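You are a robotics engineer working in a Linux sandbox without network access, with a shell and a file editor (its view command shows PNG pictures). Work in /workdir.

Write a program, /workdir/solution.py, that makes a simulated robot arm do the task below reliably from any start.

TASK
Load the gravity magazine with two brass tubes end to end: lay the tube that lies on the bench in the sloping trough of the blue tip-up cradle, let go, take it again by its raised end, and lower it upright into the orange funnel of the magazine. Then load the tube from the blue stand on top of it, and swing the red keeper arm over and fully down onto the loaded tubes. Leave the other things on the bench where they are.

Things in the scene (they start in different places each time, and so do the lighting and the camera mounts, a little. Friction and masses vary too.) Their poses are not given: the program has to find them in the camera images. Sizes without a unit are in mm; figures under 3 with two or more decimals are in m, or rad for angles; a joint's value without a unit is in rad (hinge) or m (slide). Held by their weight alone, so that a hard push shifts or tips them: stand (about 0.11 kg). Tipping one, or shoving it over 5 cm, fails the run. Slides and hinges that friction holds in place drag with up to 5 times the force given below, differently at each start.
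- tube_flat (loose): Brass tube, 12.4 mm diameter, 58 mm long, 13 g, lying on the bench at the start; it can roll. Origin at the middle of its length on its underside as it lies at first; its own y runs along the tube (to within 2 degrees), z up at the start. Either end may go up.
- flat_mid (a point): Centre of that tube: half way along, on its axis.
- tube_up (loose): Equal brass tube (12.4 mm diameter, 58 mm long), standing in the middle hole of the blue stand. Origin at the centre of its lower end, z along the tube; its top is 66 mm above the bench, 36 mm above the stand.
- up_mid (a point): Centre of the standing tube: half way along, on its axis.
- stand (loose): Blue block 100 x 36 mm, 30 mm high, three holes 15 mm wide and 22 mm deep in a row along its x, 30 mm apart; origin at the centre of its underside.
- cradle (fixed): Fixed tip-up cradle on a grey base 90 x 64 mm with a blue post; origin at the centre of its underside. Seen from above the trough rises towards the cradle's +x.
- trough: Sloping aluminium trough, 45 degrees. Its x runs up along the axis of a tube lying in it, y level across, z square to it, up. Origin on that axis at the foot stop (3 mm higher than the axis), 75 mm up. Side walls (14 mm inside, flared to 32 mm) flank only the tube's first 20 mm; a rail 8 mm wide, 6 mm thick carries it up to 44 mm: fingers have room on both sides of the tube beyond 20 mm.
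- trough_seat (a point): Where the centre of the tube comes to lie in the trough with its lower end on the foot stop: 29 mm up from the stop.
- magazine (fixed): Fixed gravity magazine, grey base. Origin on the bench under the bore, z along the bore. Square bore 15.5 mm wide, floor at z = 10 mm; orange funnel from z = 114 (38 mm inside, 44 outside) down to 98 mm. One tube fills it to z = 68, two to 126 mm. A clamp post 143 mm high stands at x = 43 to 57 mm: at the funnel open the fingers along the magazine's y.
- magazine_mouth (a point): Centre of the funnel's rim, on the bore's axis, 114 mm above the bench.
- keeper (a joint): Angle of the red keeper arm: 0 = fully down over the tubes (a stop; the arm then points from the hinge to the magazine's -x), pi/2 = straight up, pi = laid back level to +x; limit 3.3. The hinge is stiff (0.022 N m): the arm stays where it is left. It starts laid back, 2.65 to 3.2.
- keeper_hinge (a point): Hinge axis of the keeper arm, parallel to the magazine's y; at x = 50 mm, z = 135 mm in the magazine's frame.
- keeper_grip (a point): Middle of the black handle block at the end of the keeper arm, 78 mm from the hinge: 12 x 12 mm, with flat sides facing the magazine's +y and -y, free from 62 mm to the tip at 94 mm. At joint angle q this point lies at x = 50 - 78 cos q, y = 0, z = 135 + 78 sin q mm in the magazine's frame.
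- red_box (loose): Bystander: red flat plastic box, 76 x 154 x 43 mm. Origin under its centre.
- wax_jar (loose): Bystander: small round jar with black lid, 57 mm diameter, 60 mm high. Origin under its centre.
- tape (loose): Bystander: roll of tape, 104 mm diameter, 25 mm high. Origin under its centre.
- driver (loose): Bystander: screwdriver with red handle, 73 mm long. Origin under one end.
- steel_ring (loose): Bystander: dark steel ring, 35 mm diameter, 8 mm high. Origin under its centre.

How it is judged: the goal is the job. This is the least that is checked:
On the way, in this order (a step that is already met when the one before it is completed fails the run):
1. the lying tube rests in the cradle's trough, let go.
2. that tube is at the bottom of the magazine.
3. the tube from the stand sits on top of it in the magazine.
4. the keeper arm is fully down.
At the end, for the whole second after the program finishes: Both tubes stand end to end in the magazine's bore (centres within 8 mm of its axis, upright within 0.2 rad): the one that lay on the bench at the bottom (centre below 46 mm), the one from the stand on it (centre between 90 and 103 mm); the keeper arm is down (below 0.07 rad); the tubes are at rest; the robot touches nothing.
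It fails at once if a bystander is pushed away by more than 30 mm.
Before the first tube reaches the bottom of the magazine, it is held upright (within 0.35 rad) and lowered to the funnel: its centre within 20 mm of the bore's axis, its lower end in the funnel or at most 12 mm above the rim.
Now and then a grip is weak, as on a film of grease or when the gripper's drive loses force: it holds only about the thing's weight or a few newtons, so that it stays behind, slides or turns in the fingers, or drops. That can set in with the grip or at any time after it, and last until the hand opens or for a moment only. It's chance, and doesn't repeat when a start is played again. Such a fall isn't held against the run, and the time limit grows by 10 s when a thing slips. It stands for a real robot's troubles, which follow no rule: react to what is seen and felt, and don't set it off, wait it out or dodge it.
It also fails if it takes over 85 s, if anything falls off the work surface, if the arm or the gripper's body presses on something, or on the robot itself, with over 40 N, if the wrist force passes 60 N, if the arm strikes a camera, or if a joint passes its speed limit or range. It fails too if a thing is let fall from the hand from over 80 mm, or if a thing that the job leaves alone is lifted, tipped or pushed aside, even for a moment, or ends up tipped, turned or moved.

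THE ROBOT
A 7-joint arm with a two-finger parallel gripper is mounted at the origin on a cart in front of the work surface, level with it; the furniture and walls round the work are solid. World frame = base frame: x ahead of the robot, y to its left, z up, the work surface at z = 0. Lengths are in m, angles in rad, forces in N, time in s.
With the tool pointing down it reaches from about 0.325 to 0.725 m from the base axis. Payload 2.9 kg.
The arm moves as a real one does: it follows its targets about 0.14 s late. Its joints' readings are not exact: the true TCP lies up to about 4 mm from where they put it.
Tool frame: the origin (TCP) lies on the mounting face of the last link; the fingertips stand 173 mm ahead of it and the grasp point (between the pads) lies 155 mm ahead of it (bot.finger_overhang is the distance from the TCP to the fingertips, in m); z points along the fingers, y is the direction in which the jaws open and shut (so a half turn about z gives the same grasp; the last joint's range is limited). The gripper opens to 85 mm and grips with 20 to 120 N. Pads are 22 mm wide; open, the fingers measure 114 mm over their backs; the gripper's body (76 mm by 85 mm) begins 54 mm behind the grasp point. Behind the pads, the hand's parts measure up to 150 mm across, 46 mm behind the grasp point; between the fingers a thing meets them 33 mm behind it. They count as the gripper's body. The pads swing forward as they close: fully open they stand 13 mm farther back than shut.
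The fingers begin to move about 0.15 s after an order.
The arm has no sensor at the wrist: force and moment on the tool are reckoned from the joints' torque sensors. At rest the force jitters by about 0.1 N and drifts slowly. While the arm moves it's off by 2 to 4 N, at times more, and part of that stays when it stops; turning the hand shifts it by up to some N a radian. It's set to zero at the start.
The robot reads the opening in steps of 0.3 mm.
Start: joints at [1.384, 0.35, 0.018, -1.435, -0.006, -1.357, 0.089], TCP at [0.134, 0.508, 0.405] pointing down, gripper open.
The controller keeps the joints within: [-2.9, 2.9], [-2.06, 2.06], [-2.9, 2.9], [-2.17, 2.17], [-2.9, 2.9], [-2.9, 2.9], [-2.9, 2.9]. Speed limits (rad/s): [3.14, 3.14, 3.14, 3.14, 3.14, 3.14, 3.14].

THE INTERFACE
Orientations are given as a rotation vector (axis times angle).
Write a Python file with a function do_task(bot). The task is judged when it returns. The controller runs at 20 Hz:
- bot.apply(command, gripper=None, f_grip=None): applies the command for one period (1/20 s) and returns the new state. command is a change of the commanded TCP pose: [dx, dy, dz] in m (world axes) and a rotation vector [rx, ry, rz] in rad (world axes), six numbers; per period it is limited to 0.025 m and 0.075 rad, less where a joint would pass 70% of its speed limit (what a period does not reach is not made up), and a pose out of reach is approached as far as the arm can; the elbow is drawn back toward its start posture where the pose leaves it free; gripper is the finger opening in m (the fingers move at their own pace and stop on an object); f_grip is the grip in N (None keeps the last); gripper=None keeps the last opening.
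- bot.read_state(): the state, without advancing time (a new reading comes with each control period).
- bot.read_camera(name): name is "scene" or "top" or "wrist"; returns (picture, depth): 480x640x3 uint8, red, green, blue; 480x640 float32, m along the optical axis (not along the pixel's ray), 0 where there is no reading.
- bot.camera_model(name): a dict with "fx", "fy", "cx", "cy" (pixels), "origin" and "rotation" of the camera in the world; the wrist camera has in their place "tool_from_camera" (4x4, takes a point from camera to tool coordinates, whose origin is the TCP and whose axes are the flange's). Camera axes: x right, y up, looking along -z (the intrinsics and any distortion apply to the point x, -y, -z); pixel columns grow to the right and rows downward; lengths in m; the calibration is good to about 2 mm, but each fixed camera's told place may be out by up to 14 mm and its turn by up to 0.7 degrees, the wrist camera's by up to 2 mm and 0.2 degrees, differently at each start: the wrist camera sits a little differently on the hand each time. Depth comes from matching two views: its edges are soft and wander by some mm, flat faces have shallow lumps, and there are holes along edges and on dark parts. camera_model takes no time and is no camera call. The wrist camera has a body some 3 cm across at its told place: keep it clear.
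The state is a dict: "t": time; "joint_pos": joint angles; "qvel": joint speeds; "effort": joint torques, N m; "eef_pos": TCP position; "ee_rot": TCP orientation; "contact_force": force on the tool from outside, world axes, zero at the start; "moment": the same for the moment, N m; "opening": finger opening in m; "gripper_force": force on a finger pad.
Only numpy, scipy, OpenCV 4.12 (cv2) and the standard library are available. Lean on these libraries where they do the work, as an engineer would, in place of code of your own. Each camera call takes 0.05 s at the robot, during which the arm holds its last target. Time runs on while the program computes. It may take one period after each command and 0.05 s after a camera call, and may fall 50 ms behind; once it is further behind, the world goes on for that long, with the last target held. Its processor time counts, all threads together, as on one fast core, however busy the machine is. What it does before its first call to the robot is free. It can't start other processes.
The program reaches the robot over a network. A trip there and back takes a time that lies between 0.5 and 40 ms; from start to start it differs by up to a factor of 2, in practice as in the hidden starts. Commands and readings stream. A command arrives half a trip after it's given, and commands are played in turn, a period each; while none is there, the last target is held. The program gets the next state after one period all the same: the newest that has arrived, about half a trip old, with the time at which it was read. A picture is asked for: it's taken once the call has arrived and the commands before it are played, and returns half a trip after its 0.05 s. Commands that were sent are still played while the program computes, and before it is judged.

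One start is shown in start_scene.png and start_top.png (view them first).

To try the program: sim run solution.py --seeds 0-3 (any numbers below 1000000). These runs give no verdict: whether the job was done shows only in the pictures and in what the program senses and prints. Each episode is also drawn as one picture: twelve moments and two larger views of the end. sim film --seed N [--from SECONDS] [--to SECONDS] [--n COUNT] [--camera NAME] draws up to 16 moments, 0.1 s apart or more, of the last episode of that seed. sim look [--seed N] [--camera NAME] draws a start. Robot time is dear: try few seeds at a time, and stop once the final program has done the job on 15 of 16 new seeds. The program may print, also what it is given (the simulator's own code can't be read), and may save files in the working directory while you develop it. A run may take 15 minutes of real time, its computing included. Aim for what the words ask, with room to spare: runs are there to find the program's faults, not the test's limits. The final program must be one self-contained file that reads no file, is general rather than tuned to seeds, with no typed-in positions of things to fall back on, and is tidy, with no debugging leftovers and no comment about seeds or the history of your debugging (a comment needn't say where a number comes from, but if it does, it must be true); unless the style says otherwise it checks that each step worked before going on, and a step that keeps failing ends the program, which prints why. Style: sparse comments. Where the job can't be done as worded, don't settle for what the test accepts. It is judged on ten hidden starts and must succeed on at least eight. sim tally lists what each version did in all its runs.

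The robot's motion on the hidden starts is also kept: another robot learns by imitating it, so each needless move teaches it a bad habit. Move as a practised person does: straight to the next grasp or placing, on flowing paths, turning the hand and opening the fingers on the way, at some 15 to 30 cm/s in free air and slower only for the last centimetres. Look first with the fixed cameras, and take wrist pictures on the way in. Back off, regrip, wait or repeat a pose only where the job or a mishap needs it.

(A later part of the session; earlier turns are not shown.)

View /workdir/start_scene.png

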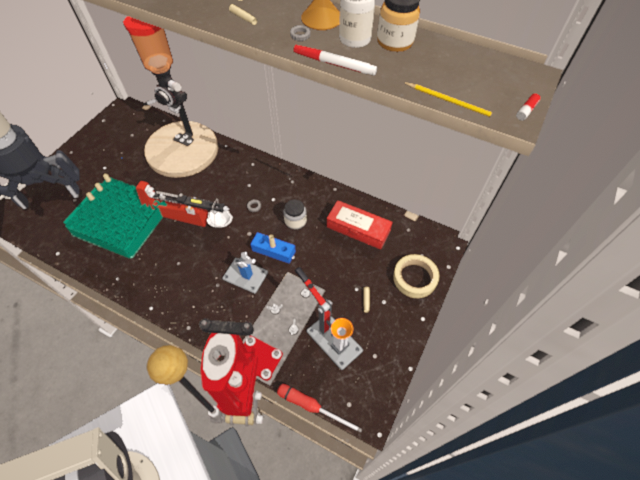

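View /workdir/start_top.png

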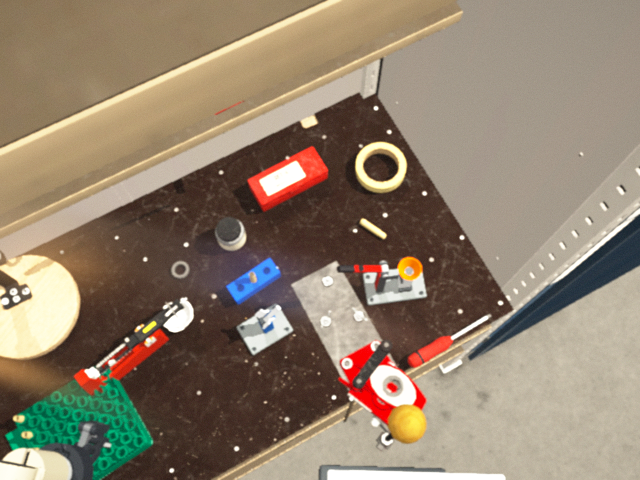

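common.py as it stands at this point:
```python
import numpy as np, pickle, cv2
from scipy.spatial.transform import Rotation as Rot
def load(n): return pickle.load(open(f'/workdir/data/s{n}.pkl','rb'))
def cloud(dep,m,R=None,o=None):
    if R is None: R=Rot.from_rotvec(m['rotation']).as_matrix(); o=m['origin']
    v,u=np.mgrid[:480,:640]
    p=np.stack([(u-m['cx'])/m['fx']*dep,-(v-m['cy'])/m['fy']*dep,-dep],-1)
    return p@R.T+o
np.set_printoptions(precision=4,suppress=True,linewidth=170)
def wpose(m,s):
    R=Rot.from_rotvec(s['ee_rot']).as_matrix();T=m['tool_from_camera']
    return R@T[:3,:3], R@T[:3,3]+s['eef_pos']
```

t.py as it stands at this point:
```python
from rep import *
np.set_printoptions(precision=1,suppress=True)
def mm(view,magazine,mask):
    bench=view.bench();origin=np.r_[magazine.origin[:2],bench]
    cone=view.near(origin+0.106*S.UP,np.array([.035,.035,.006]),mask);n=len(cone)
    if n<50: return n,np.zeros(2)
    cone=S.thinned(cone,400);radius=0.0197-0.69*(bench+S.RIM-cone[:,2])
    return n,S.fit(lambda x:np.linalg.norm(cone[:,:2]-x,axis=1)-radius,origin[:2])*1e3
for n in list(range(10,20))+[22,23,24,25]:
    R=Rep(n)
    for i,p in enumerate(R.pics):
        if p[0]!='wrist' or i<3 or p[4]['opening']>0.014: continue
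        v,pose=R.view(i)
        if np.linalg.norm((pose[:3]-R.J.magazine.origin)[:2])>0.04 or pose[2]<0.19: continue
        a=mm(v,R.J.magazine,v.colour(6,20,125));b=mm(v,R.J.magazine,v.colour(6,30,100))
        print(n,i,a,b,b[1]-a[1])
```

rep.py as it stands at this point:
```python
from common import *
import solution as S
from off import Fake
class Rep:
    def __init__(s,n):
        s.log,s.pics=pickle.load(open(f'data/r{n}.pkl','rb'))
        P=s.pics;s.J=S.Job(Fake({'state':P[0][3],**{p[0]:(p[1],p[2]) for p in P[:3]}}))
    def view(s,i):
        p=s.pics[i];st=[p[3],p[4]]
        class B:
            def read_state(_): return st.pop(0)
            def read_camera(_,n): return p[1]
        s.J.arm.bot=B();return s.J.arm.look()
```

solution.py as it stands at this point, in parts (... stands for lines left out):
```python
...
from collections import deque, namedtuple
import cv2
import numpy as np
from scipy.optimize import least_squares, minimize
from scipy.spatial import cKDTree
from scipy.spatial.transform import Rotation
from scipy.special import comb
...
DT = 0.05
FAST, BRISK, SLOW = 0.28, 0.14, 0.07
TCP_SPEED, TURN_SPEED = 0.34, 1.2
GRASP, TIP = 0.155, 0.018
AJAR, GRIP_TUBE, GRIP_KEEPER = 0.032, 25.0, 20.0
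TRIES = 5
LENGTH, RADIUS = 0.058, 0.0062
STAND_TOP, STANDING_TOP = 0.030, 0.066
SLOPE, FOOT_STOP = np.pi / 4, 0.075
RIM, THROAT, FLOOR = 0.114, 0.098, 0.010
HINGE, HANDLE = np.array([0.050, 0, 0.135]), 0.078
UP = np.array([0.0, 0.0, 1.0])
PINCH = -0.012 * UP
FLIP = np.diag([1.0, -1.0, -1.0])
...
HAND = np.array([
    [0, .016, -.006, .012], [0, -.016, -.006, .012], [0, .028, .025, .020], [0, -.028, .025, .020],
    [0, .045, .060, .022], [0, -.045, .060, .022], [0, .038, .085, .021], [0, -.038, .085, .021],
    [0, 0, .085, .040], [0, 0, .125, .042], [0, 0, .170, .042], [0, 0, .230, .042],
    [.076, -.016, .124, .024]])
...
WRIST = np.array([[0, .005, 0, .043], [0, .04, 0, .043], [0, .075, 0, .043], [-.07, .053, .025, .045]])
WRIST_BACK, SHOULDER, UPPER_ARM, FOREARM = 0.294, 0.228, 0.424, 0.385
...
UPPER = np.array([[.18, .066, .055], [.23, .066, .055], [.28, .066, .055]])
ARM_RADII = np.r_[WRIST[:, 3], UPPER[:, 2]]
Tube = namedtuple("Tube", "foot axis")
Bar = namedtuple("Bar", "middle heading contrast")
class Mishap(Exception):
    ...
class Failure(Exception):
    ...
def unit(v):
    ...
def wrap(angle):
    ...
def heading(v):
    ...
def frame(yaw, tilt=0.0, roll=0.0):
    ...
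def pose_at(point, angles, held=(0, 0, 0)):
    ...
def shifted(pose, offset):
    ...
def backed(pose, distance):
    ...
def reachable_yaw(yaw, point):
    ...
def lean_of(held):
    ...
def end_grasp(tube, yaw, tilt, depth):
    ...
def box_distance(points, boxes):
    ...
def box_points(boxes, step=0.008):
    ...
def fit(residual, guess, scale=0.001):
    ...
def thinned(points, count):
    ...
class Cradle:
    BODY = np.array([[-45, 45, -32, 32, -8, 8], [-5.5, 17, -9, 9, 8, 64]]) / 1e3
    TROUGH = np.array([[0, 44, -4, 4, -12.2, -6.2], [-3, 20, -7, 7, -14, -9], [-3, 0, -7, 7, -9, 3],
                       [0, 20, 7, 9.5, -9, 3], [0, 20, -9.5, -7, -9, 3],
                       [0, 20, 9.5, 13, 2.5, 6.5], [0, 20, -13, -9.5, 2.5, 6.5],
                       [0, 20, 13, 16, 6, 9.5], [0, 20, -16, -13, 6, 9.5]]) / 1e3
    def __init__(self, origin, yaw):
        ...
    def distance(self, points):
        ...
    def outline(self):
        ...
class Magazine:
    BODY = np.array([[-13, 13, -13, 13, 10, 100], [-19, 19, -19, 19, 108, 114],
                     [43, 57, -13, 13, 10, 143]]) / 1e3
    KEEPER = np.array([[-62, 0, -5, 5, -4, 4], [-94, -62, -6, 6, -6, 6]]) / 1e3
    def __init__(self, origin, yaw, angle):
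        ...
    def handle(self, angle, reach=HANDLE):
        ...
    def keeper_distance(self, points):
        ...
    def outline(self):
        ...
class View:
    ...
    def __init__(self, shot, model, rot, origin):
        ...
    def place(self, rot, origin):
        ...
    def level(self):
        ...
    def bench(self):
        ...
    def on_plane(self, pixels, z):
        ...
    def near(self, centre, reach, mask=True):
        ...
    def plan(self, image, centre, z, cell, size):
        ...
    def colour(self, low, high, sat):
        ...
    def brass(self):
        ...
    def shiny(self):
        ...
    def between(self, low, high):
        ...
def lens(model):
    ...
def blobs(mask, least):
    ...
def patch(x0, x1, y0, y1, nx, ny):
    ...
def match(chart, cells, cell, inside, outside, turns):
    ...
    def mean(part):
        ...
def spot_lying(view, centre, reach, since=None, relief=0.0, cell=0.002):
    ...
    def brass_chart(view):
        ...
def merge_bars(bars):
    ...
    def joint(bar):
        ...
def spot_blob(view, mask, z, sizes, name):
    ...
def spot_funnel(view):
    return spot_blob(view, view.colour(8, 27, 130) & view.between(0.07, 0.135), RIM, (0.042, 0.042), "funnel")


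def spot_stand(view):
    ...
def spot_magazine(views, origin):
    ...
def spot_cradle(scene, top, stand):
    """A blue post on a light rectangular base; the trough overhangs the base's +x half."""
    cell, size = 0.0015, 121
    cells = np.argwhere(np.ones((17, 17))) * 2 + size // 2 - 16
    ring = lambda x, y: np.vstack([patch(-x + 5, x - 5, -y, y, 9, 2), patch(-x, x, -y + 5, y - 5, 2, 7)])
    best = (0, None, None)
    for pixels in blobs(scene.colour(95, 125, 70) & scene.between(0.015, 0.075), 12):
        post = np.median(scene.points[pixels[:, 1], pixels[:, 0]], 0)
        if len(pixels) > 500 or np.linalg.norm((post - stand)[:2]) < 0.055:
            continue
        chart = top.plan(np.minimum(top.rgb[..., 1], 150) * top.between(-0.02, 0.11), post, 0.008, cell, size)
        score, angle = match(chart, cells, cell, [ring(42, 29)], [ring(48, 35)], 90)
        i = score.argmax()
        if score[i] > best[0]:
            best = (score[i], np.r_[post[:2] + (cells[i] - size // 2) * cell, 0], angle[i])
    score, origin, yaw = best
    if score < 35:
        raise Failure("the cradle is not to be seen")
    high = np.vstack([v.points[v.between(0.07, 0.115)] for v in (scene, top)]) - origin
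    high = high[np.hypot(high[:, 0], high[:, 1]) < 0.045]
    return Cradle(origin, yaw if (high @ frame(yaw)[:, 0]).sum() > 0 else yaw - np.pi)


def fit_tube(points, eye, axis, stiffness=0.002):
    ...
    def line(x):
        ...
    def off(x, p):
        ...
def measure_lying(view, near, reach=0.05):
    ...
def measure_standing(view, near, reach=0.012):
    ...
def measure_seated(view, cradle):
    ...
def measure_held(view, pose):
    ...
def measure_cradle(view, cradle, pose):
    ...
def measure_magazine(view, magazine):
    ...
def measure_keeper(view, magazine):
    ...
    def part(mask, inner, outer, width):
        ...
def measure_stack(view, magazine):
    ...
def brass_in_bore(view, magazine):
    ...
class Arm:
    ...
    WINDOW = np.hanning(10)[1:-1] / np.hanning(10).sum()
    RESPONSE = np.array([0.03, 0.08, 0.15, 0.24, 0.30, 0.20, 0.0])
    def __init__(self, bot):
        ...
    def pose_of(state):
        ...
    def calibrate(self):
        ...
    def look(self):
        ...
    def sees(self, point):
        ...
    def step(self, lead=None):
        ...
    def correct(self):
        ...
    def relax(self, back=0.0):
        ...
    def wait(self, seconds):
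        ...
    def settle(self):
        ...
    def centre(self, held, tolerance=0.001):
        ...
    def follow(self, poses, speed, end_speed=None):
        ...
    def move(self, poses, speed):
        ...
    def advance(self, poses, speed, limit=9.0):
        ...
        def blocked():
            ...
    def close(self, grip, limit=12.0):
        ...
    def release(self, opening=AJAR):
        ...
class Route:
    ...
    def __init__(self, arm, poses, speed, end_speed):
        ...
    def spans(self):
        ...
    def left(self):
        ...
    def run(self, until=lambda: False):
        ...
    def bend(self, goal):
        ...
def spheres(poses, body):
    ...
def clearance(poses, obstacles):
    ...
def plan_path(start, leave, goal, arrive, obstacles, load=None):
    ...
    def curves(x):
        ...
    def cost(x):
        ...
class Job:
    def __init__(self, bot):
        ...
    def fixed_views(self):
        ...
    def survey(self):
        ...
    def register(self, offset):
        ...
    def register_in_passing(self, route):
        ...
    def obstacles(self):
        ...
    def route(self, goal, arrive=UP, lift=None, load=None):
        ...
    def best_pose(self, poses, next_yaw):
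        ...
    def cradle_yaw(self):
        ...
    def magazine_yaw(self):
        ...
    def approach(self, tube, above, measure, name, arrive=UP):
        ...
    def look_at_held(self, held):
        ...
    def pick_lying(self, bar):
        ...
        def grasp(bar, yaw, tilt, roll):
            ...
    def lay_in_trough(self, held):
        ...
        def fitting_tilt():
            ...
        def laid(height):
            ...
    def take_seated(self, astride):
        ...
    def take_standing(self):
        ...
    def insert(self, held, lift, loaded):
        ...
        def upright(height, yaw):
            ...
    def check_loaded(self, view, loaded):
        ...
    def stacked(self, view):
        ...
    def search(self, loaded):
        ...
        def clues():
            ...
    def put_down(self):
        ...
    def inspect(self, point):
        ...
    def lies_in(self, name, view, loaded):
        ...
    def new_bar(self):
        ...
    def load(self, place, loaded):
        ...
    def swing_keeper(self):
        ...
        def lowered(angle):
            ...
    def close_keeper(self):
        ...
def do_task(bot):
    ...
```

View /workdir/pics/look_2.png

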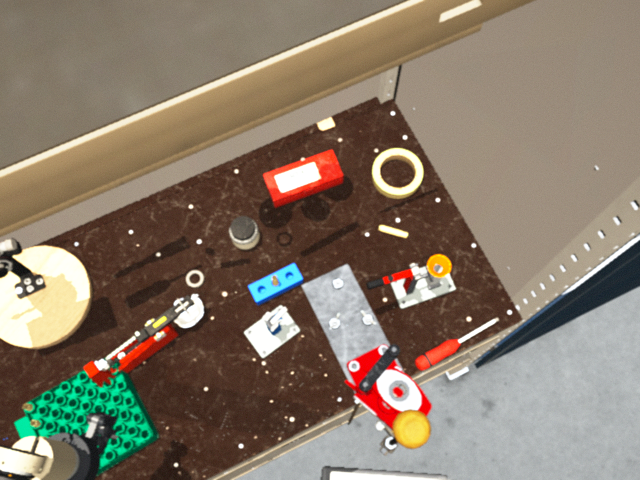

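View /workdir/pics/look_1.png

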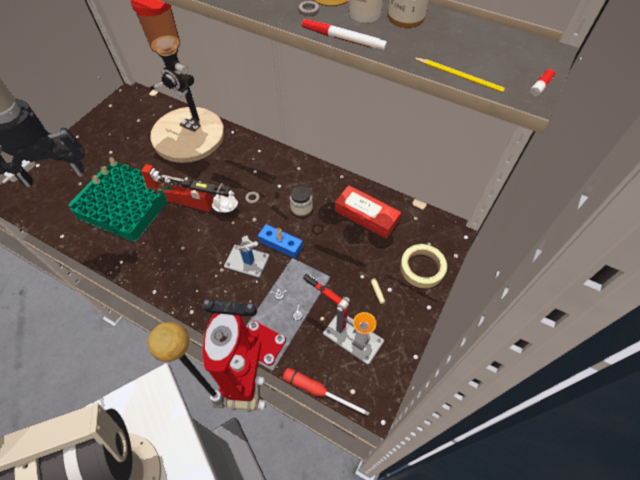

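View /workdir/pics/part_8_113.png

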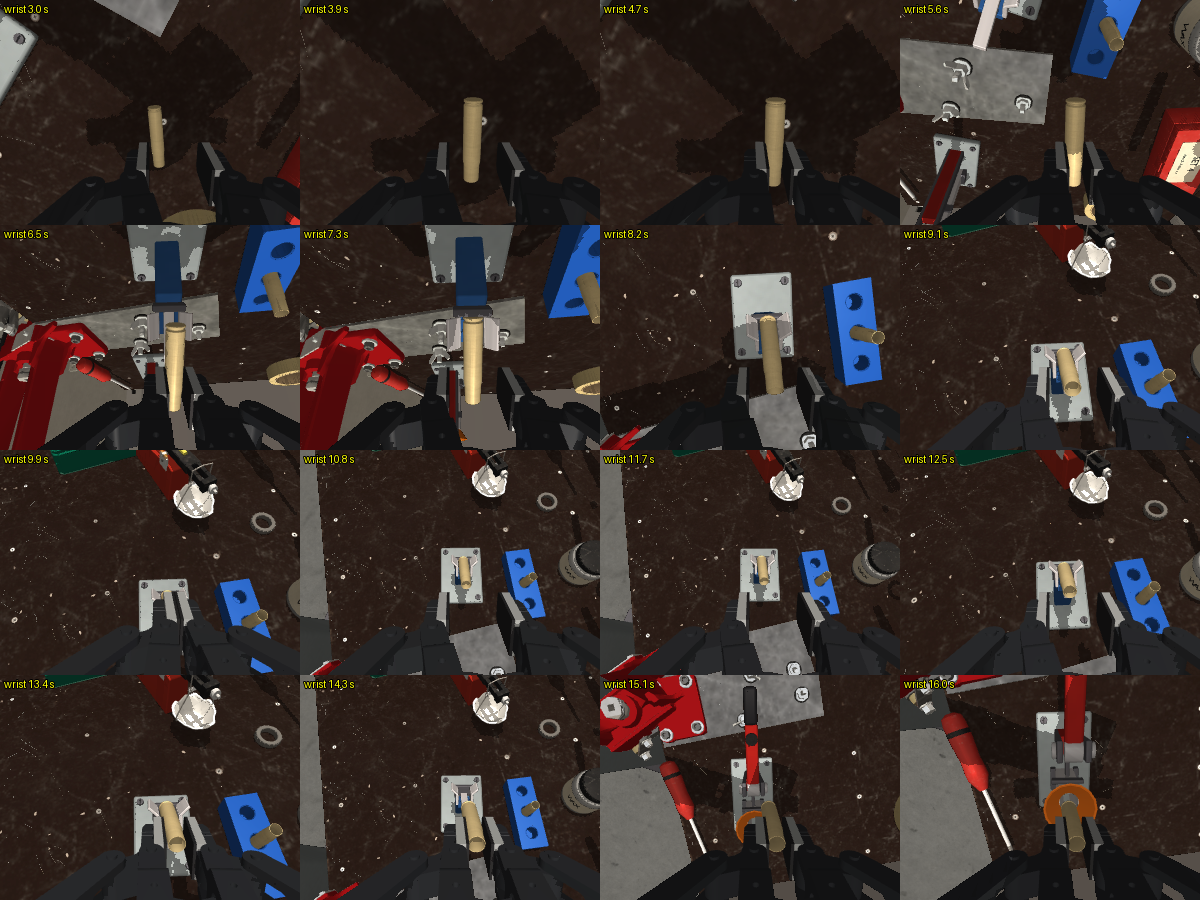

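```bash
cd /workdir && cat > grab114.py <<'E'
import pickle
def do_task(bot):
    d={'state':bot.read_state()}
    for n in ('scene','top','wrist'): d[n]=(bot.read_camera(n),bot.camera_model(n))
    pickle.dump(d,open('/workdir/data/s114.pkl','wb'))
E
sim run grab114.py --seeds 114; cat > t.py <<'E'
from common import *
import solution as S
from scipy.spatial.transform import Rotation
d=pickle.load(open('data/s114.pkl','rb'));ims=[]
for n in ('scene','top'):
    shot,m=d[n];v=S.View(shot,m,Rotation.from_rotvec(m['rotation']).as_matrix(),m['origin']);v.level()
    mask=v.colour(95,120,110)&v.between(.018,.045)
    for px in S.blobs(cv2.morphologyEx(mask.astype(np.uint8),cv2.MORPH_CLOSE,np.ones((3,3))),40):
        print(n,len(px),cv2.minAreaRect(v.on_plane(px,.027)[:,:2].astype(np.float32)*1e3))
    px=next(S.blobs(v.colour(95,120,110)&(v.val>100),40));print(len(px),px.mean(0),np.percentile(v.z[px[:,1],px[:,0]],[5,25,50,75,95]))
    c=px.mean(0).astype(int);k=(slice(c[1]-40,c[1]+40),slice(c[0]-40,c[0]+40))
    ims.append(np.hstack([v.rgb[k][...,::-1],np.repeat(mask[k][...,None]*255,3,2).astype(np.uint8)]))
cv2.imwrite('a.png',cv2.resize(np.vstack(ims),None,fx=5,fy=5,interpolation=0))
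E
python3 t.py; sim film --seed 100 --from 16 --to 23 --n 8 --camera wrist
```

View /workdir/a.png

```text
seed 114: ran (1.47 s)
  peaks (forces smoothed over 0.04 s; joint_speed as a share of its limit): {'wrist_N': 0.03, 'joint_speed': 0.0}
1 run
scene 524 ((482.0189514160156, 297.41778564453125), (43.096656799316406, 100.14269256591797), 33.62042236328125)
scene 64 ((401.0345153808594, 291.6975402832031), (29.250444412231445, 25.000574111938477), 8.92033576965332)
776 [279.9588 240.8802] [0.0044 0.0144 0.0242 0.0286 0.0317]
top 62 ((463.10040283203125, 307.82891845703125), (16.009328842163086, 15.433926582336426), 5.4813361167907715)
top 53 ((474.957275390625, 274.8081970214844), (31.53327178955078, 18.44356918334961), 58.401737213134766)
top 53 ((494.6910705566406, 256.32354736328125), (16.14447593688965, 15.547171592712402), 4.742914199829102)
385 [276.8597 285.4961] [0.0018 0.0076 0.0132 0.0187 0.0251]
picture: /workdir/pics/part_9_100.png
```

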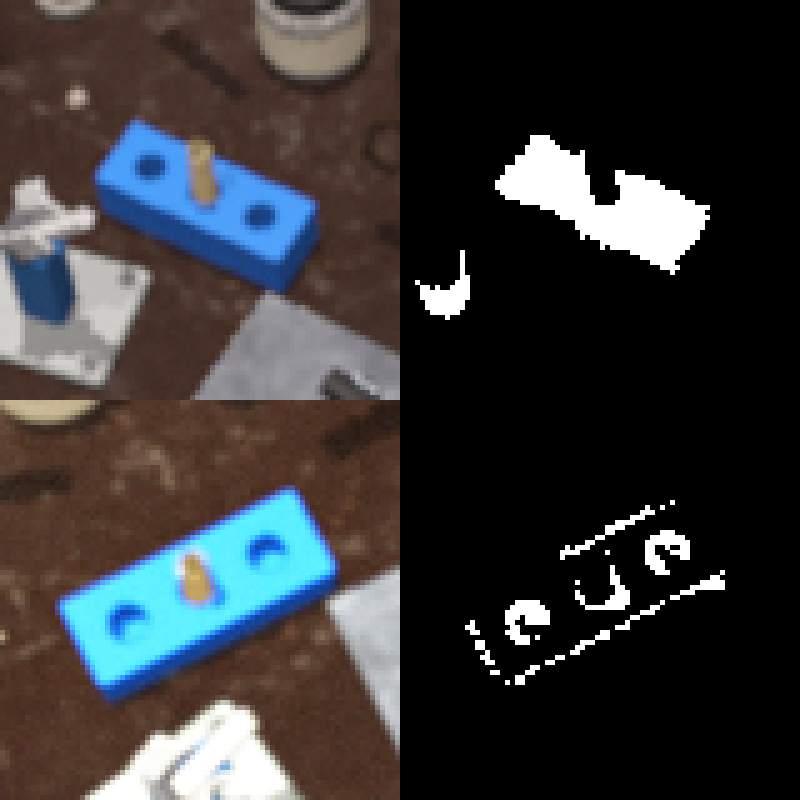

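```bash
cd /workdir && cp solution.py v21.py && cat off.py | head -20; cat > expo.py <<'E'
from common import *
import glob,sys,importlib,collections
S=importlib.import_module(sys.argv[1])
from off import Fake
starts={}
for f in sorted(glob.glob('data/r*.pkl')):
    P=pickle.load(open(f,'rb'))[1]
    starts[f[6:-4]]={'state':P[0][3],**{p[0]:(p[1],p[2]) for p in P[:3]}}
starts['114']=pickle.load(open('data/s114.pkl','rb'))
def run(d,g):
    d=dict(d)
    for n in ('scene','top'):
        (im,z),m=d[n];d[n]=((np.clip(im*g,0,255).astype(np.uint8),z),m)
    try:
        J=S.Job(Fake(d));return np.r_[J.stand[:2],J.magazine.origin[:2],J.cradle.origin[:2],J.bars[0].middle[:2],J.magazine.yaw*.05,J.cradle.yaw*.05]
    except S.Failure as e: return str(e)
base={k:run(d,1.) for k,d in starts.items()}
pickle.dump(base,open(f'base_{sys.argv[1]}.pkl','wb'))
print({k:v for k,v in base.items() if isinstance(v,str)})
for g in (0.7,0.85,1.15,1.3):
    bad=[]
    for k,d in starts.items():
        r=run(d,g)
        if isinstance(r,str): bad.append((k,r[4:12]))
        elif not isinstance(base[k],str) and abs(r-base[k]).max()>.007: bad.append((k,int(abs(r-base[k]).argmax()),round(float(abs(r-base[k]).max()),3)))
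    print(g,len(starts),bad)
E
python3 expo.py v21
```

View /workdir/pics/part_9_100.png

```text
from common import *
import solution as S, time, sys
class Fake:
    def __init__(s,d): s.d=d
    def read_state(s): return s.d['state']
    def read_camera(s,n): return s.d[n][0]
    def camera_model(s,n): return s.d[n][1]
if __name__=='__main__':
  for i in range(12):
    t=time.process_time();J=S.Job(Fake(load(i)));t=time.process_time()-t
    m=J.magazine;c=J.cradle
    print(i,'%.2f'%t,'M',m.origin[:2],round(np.degrees(m.yaw)),round(m.angle,2),'C',c.origin[:2],round(np.degrees(c.yaw)),'S',J.stand[:2],len(J.clutter),J.arm.eye*1e3)
    print('    ',[(b[0][:2].round(3).tolist(),round(np.degrees(b[1])),round(b[2])) for b in J.bars[:5]])
Traceback (most recent call last):
  File "/workdir/expo.py", line 7, in <module>
    P=pickle.load(open(f,'rb'))[1]
      ~~~~~~~~~~~^^^^^^^^^^^^^^
_pickle.UnpicklingError: pickle data was truncated
```

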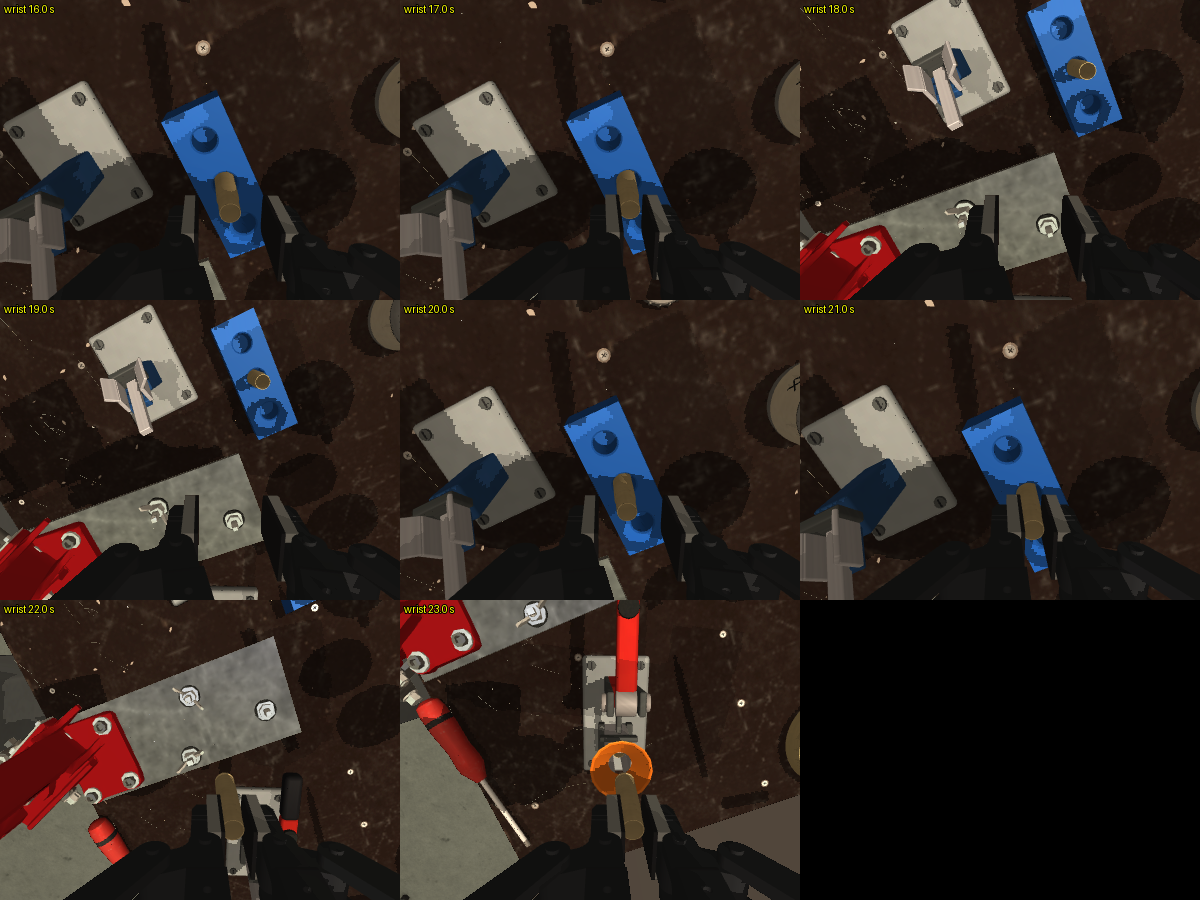

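```bash
cd /workdir && rm data/r20.pkl && python3 expo.py v21
```

```text
{'114': 'the stand is not to be seen'}
0.7 27 [('114', 'stand is')]
0.85 27 [('114', 'stand is')]
1.15 27 [('12', 'stand is'), ('16', 'stand is'), ('22', 'stand is'), ('4', 'stand is'), ('9', 'stand is'), ('114', 'stand is')]
1.3 27 [('0', 'funnel i'), ('11', 'stand is'), ('12', 'stand is'), ('13', 'stand is'), ('15', 'stand is'), ('16', 'stand is'), ('17', 'stand is'), ('18', 'stand is'), ('21', 'stand is'), ('22', 'funnel i'), ('26', 'stand is'), ('3', 'stand is'), ('4', 'stand is'), ('5', 0, 0.008), ('6', 'stand is'), ('7', 'stand is'), ('8', 'funnel i'), ('9', 'stand is'), ('114', 'stand is')]
```

```bash
cd /workdir && sed -i 's/view.colour(95, 120, 110) \& view.between(0.018/view.colour(87, 120, 90) \& view.between(0.018/; s/view.colour(8, 27, 130)/view.colour(8, 32, 110)/; s/scene.colour(95, 125, 70)/scene.colour(87, 125, 70)/' solution.py && diff v21.py solution.py; sed -i 's/(0.7,0.85,1.15,1.3)/(0.6,0.8,1.15,1.3,1.5)/' expo.py; python3 expo.py solution; python3 - <<'E'
import pickle,numpy as np
a=pickle.load(open('/workdir/base_v21.pkl','rb'));b=pickle.load(open('/workdir/base_solution.pkl','rb'))
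print({k:round(float(abs(a[k]-b[k]).max()*1e3),1) for k in a if not isinstance(a[k],str)}); print(b['114'])
E
```

```text
315c315
<     return spot_blob(view, view.colour(8, 27, 130) & view.between(0.07, 0.135), RIM, (0.042, 0.042), "funnel")
---
>     return spot_blob(view, view.colour(8, 32, 110) & view.between(0.07, 0.135), RIM, (0.042, 0.042), "funnel")
319c319
<     return spot_blob(view, view.colour(95, 120, 110) & view.between(0.018, 0.045), STAND_TOP - 0.003,
---
>     return spot_blob(view, view.colour(87, 120, 90) & view.between(0.018, 0.045), STAND_TOP - 0.003,
339c339
<     for pixels in blobs(scene.colour(95, 125, 70) & scene.between(0.015, 0.075), 12):
---
>     for pixels in blobs(scene.colour(87, 125, 70) & scene.between(0.015, 0.075), 12):
{}
0.6 27 []
0.8 27 []
1.15 27 []
1.3 27 [('4', 7, 0.2)]
1.5 27 [('10', 6, 0.124), ('14', 6, 0.11), ('18', 6, 0.106), ('22', 6, 0.134), ('24', 7, 0.162), ('26', 7, 0.202), ('4', 6, 0.2), ('8', 6, 0.123)]
{'0': 0.4, '1': 0.4, '10': 0.2, '11': 0.0, '12': 0.3, '13': 1.9, '14': 0.2, '15': 2.9, '16': 0.2, '17': 2.9, '18': 5.2, '19': 0.0, '2': 0.4, '21': 3.5, '22': 3.0, '23': 0.8, '24': 0.5, '25': 0.0, '26': 0.2, '3': 0.1, '4': 1.9, '5': 3.5, '6': 0.6, '7': 0.0, '8': 0.8, '9': 0.1}
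[ 0.47973657  0.29053641  0.50990404 -0.01139201  0.3898405   0.29001383
  0.6128203   0.0675722   0.09803269 -0.04014257]
```

```bash
cd /workdir && cat > t.py <<'E'
from rep import *
np.set_printoptions(precision=1,suppress=True,linewidth=200)
a=pickle.load(open('base_v21.pkl','rb'));b=pickle.load(open('base_solution.pkl','rb'))
for k in ('13','15','17','18','21','22','4','5'):
    R=Rep(int(k));cr=None;mg=None
    for i,p in enumerate(R.pics):
        if p[0]!='wrist' or i<3 or p[4]['opening']>0.014: continue
        v,pose=R.view(i)
        if np.linalg.norm((pose[:3]-R.J.cradle.origin)[:2])<0.07 and pose[4]>.4: cr=S.measure_cradle(v,R.J.cradle,pose) or cr
        if np.linalg.norm((pose[:3]-R.J.magazine.origin)[:2])<0.04 and pose[2]>.19: mg=S.measure_magazine(v,R.J.magazine) or mg
    print(k,(b[k]-a[k])*1e3)
    if cr and mg:
      for x in (a[k],b[k]): print('    cradle',(x[4:6]-cr.origin[:2])*1e3,round(np.degrees(x[9]/.05-cr.yaw),1),'mag',(x[2:4]-mg.origin[:2])*1e3)
E
python3 t.py
```

```text
13 [-0.   0.3  0.2  0.5  0.2  0.1 -1.9  0.4  0.3  0. ]
    cradle [-6.7  1.6] -0.3 mag [-6.9  3. ]
    cradle [-6.5  1.6] -0.3 mag [-6.7  3.5]
15 [ 0.   0.  -0.2  0.3  2.9  0.2 -0.1  0.2 -0.   0. ]
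    cradle [-2.8 -6.4] -0.2 mag [-0.9 -2.4]
    cradle [ 0.2 -6.2] -0.2 mag [-1.1 -2.1]
17 [ 0.  -0.2 -0.   0.   0.   2.9  0.  -0.1 -0.   0. ]
    cradle [-3.5  3.7] 0.0 mag [-4.1  8.6]
    cradle [-3.5  6.6] 0.0 mag [-4.2  8.6]
18 [ 0.   0.   0.4 -0.1  2.8  0.1  0.2 -0.1  0.3  5.2]
    cradle [-2.2 -6. ] -5.5 mag [-0.5 -2.6]
    cradle [ 0.6 -6. ] 0.5 mag [-0.1 -2.7]
21 [-0.3 -0.1 -1.3  0.1  2.5  0.1  1.2  2.  -1.   3.5]
    cradle [-6.4 -4.6] -3.7 mag [-4.2 -2.7]
    cradle [-3.8 -4.5] 0.3 mag [-5.5 -2.6]
22 [ 0.   0.   0.  -0.2  0.1  3.   0.  -0.1 -0.1  0. ]
    cradle [-10.8  -5.5] -0.2 mag [-11.1  -2.3]
    cradle [-10.6  -2.5] -0.2 mag [-11.1  -2.6]
4 [ 0.6 -1.9  0.  -0.1  0.3 -0.9  0.3 -1.   0.3  0. ]
    cradle [-4.1 -0.8] 0.2 mag [-7.3  1.5]
    cradle [-3.8 -1.7] 0.2 mag [-7.2  1.5]
5 [ 0.   0.   0.2  0.4 -0.2  2.8  0.1  0.2  0.2  3.5]
    cradle [-0.7 -1.1] -3.9 mag [1.1 1.9]
    cradle [-0.9  1.8] 0.1 mag [1.3 2.3]
```

```bash
cd /workdir && md5sum solution.py; sim run solution.py --seeds 114,200-204 | tee final2.txt | grep -v drawn
```

```text
d26e1baf0dce54738b85f274208ba581  solution.py
seed 114: ran (27.55 s, 0.05 s of it while the program computed)
  peaks (forces smoothed over 0.04 s; joint_speed as a share of its limit): {'wrist_N': 17.0, 'joint_speed': 0.45}
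  printed:
    Both tubes are loaded and the keeper is down.
seed 200: ran (29.93 s, 0.18 s of it while the program computed)
  peaks (forces smoothed over 0.04 s; joint_speed as a share of its limit): {'wrist_N': 21.72, 'joint_speed': 0.48}
  printed:
    Both tubes are loaded and the keeper is down.
seed 201: ran (27.51 s, 0.05 s of it while the program computed)
  peaks (forces smoothed over 0.04 s; joint_speed as a share of its limit): {'wrist_N': 17.1, 'joint_speed': 0.46}
  printed:
    Both tubes are loaded and the keeper is down.
seed 202: ran (27.01 s, 0.18 s of it while the program computed)
  peaks (forces smoothed over 0.04 s; joint_speed as a share of its limit): {'wrist_N': 16.75, 'joint_speed': 0.45}
  printed:
    Both tubes are loaded and the keeper is down.
seed 203: ran (28.21 s, 0.16 s of it while the program computed)
  peaks (forces smoothed over 0.04 s; joint_speed as a share of its limit): {'wrist_N': 19.72, 'joint_speed': 0.41}
  printed:
    Both tubes are loaded and the keeper is down.
seed 204: ran (26.98 s, 0.06 s of it while the program computed)
  peaks (forces smoothed over 0.04 s; joint_speed as a share of its limit): {'wrist_N': 17.45, 'joint_speed': 0.5}
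  printed:
    Both tubes are loaded and the keeper is down.
6 run
```

```bash
cd /workdir && sim run solution.py --seeds 205-210 | tee -a final2.txt | grep -v drawn
```

```text
seed 205: ran (28.51 s, 0.17 s of it while the program computed)
  peaks (forces smoothed over 0.04 s; joint_speed as a share of its limit): {'wrist_N': 19.97, 'joint_speed': 0.46}
  printed:
    Both tubes are loaded and the keeper is down.
seed 206: ran (26.87 s, 0.06 s of it while the program computed)
  peaks (forces smoothed over 0.04 s; joint_speed as a share of its limit): {'wrist_N': 16.98, 'joint_speed': 0.45}
  printed:
    Both tubes are loaded and the keeper is down.
seed 207: ran (26.42 s, 0.05 s of it while the program computed)
  peaks (forces smoothed over 0.04 s; joint_speed as a share of its limit): {'wrist_N': 18.48, 'joint_speed': 0.43}
  printed:
    Both tubes are loaded and the keeper is down.
seed 208: ran (28.12 s, 0.12 s of it while the program computed)
  peaks (forces smoothed over 0.04 s; joint_speed as a share of its limit): {'wrist_N': 18.93, 'joint_speed': 0.42}
  printed:
    Both tubes are loaded and the keeper is down.
seed 209: ran (27.52 s, 0.15 s of it while the program computed)
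  peaks (forces smoothed over 0.04 s; joint_speed as a share of its limit): {'wrist_N': 22.24, 'joint_speed': 0.43}
  printed:
    Both tubes are loaded and the keeper is down.
seed 210: ran (26.72 s, 0.05 s of it while the program computed)
  peaks (forces smoothed over 0.04 s; joint_speed as a share of its limit): {'wrist_N': 9.67, 'joint_speed': 0.44}
  printed:
    Both tubes are loaded and the keeper is down.
6 run
```

```bash
cd /workdir && sim run solution.py --seeds 211-215 | tee -a final2.txt | grep -v drawn; sim tally | tail -2; python3 - <<'E'
import cv2,glob,numpy as np
ims=[]
for s in [114]+list(range(200,216)):
    f=sorted(glob.glob(f'/workdir/pics/film_*_{s}.png'))
    im=cv2.resize(cv2.imread(f[-1])[675:],(640,240),interpolation=cv2.INTER_AREA) if f else np.zeros((240,640,3),np.uint8)
    cv2.putText(im,str(s),(250,30),0,1,(0,255,0),2);ims.append(im)
ims.append(ims[0]*0)
cv2.imwrite('/workdir/a.png',np.vstack([np.hstack(ims[i:i+3]) for i in range(0,18,3)]))
E
```

View /workdir/a.png

```text
seed 211: ran (28.17 s, 0.1 s of it while the program computed)
  peaks (forces smoothed over 0.04 s; joint_speed as a share of its limit): {'wrist_N': 20.14, 'joint_speed': 0.44}
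  printed:
    Both tubes are loaded and the keeper is down.
seed 212: ran (27.87 s, 0.06 s of it while the program computed)
  peaks (forces smoothed over 0.04 s; joint_speed as a share of its limit): {'wrist_N': 12.91, 'joint_speed': 0.49}
  printed:
    Both tubes are loaded and the keeper is down.
seed 213: ran (27.43 s, 0.16 s of it while the program computed)
  peaks (forces smoothed over 0.04 s; joint_speed as a share of its limit): {'wrist_N': 18.98, 'joint_speed': 0.42}
  printed:
    Both tubes are loaded and the keeper is down.
seed 214: ran (26.87 s, 0.06 s of it while the program computed)
  peaks (forces smoothed over 0.04 s; joint_speed as a share of its limit): {'wrist_N': 14.99, 'joint_speed': 0.41}
  printed:
    Both tubes are loaded and the keeper is down.
seed 215: ran (27.02 s, 0.05 s of it while the program computed)
  peaks (forces smoothed over 0.04 s; joint_speed as a share of its limit): {'wrist_N': 19.32, 'joint_speed': 0.47}
  printed:
    Both tubes are loaded and the keeper is down.
5 run
version 22, grab114.py: 1 runs, on seeds 114; peak wrist force 0 N, highest fall 0 mm, largest shift of a thing to be left alone 0 mm
version 23, solution.py as it stands: 17 runs, on seeds 114,200-215; peak wrist force 22 N, highest fall 57 mm, largest shift of a thing to be left alone 3 mm
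```

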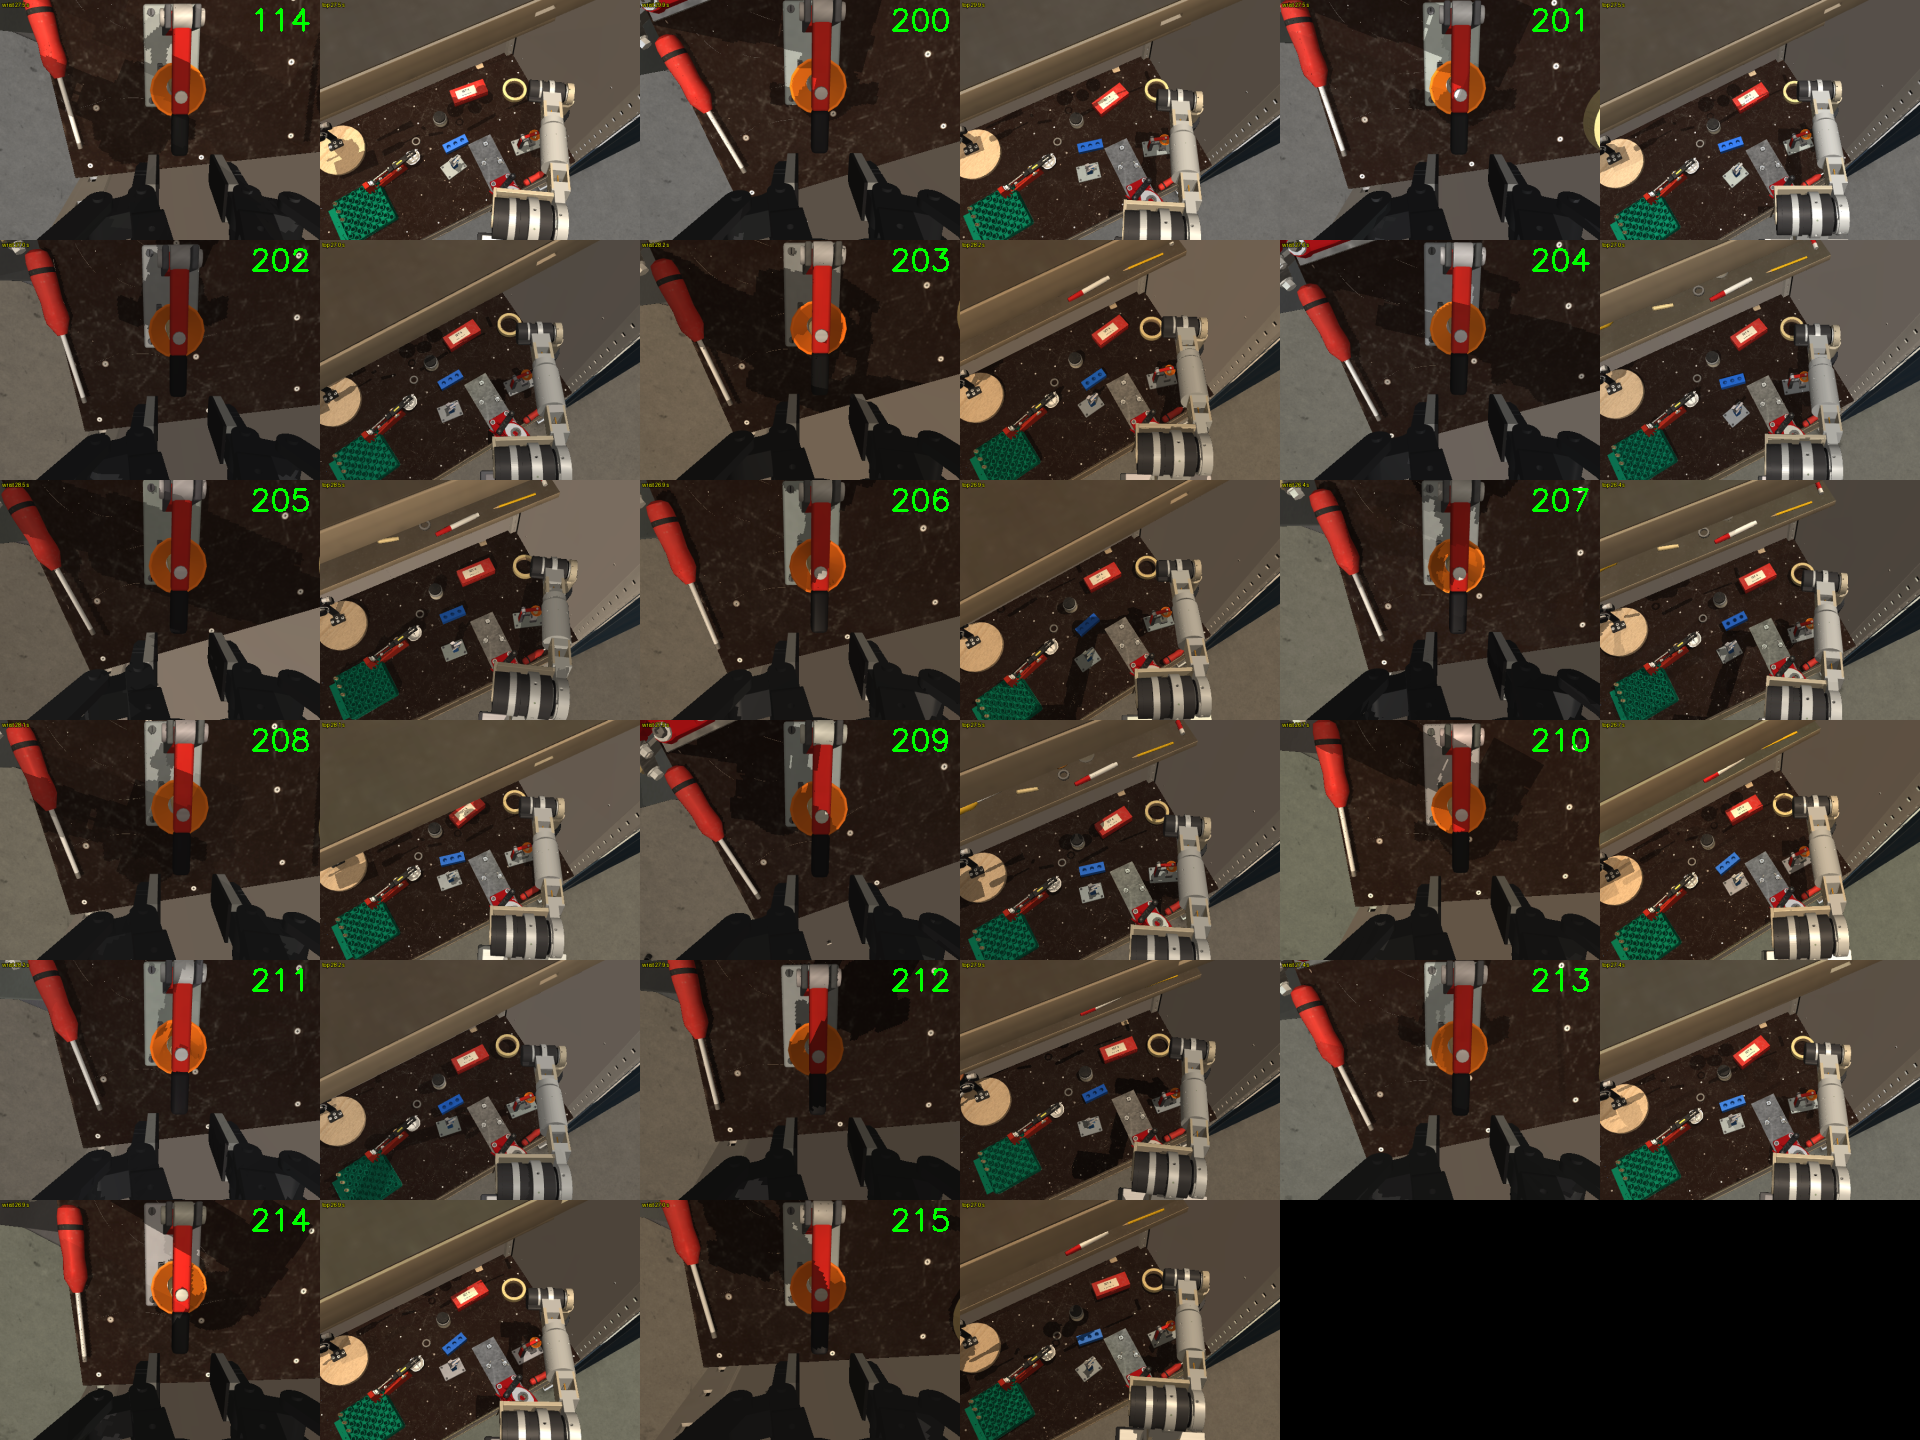

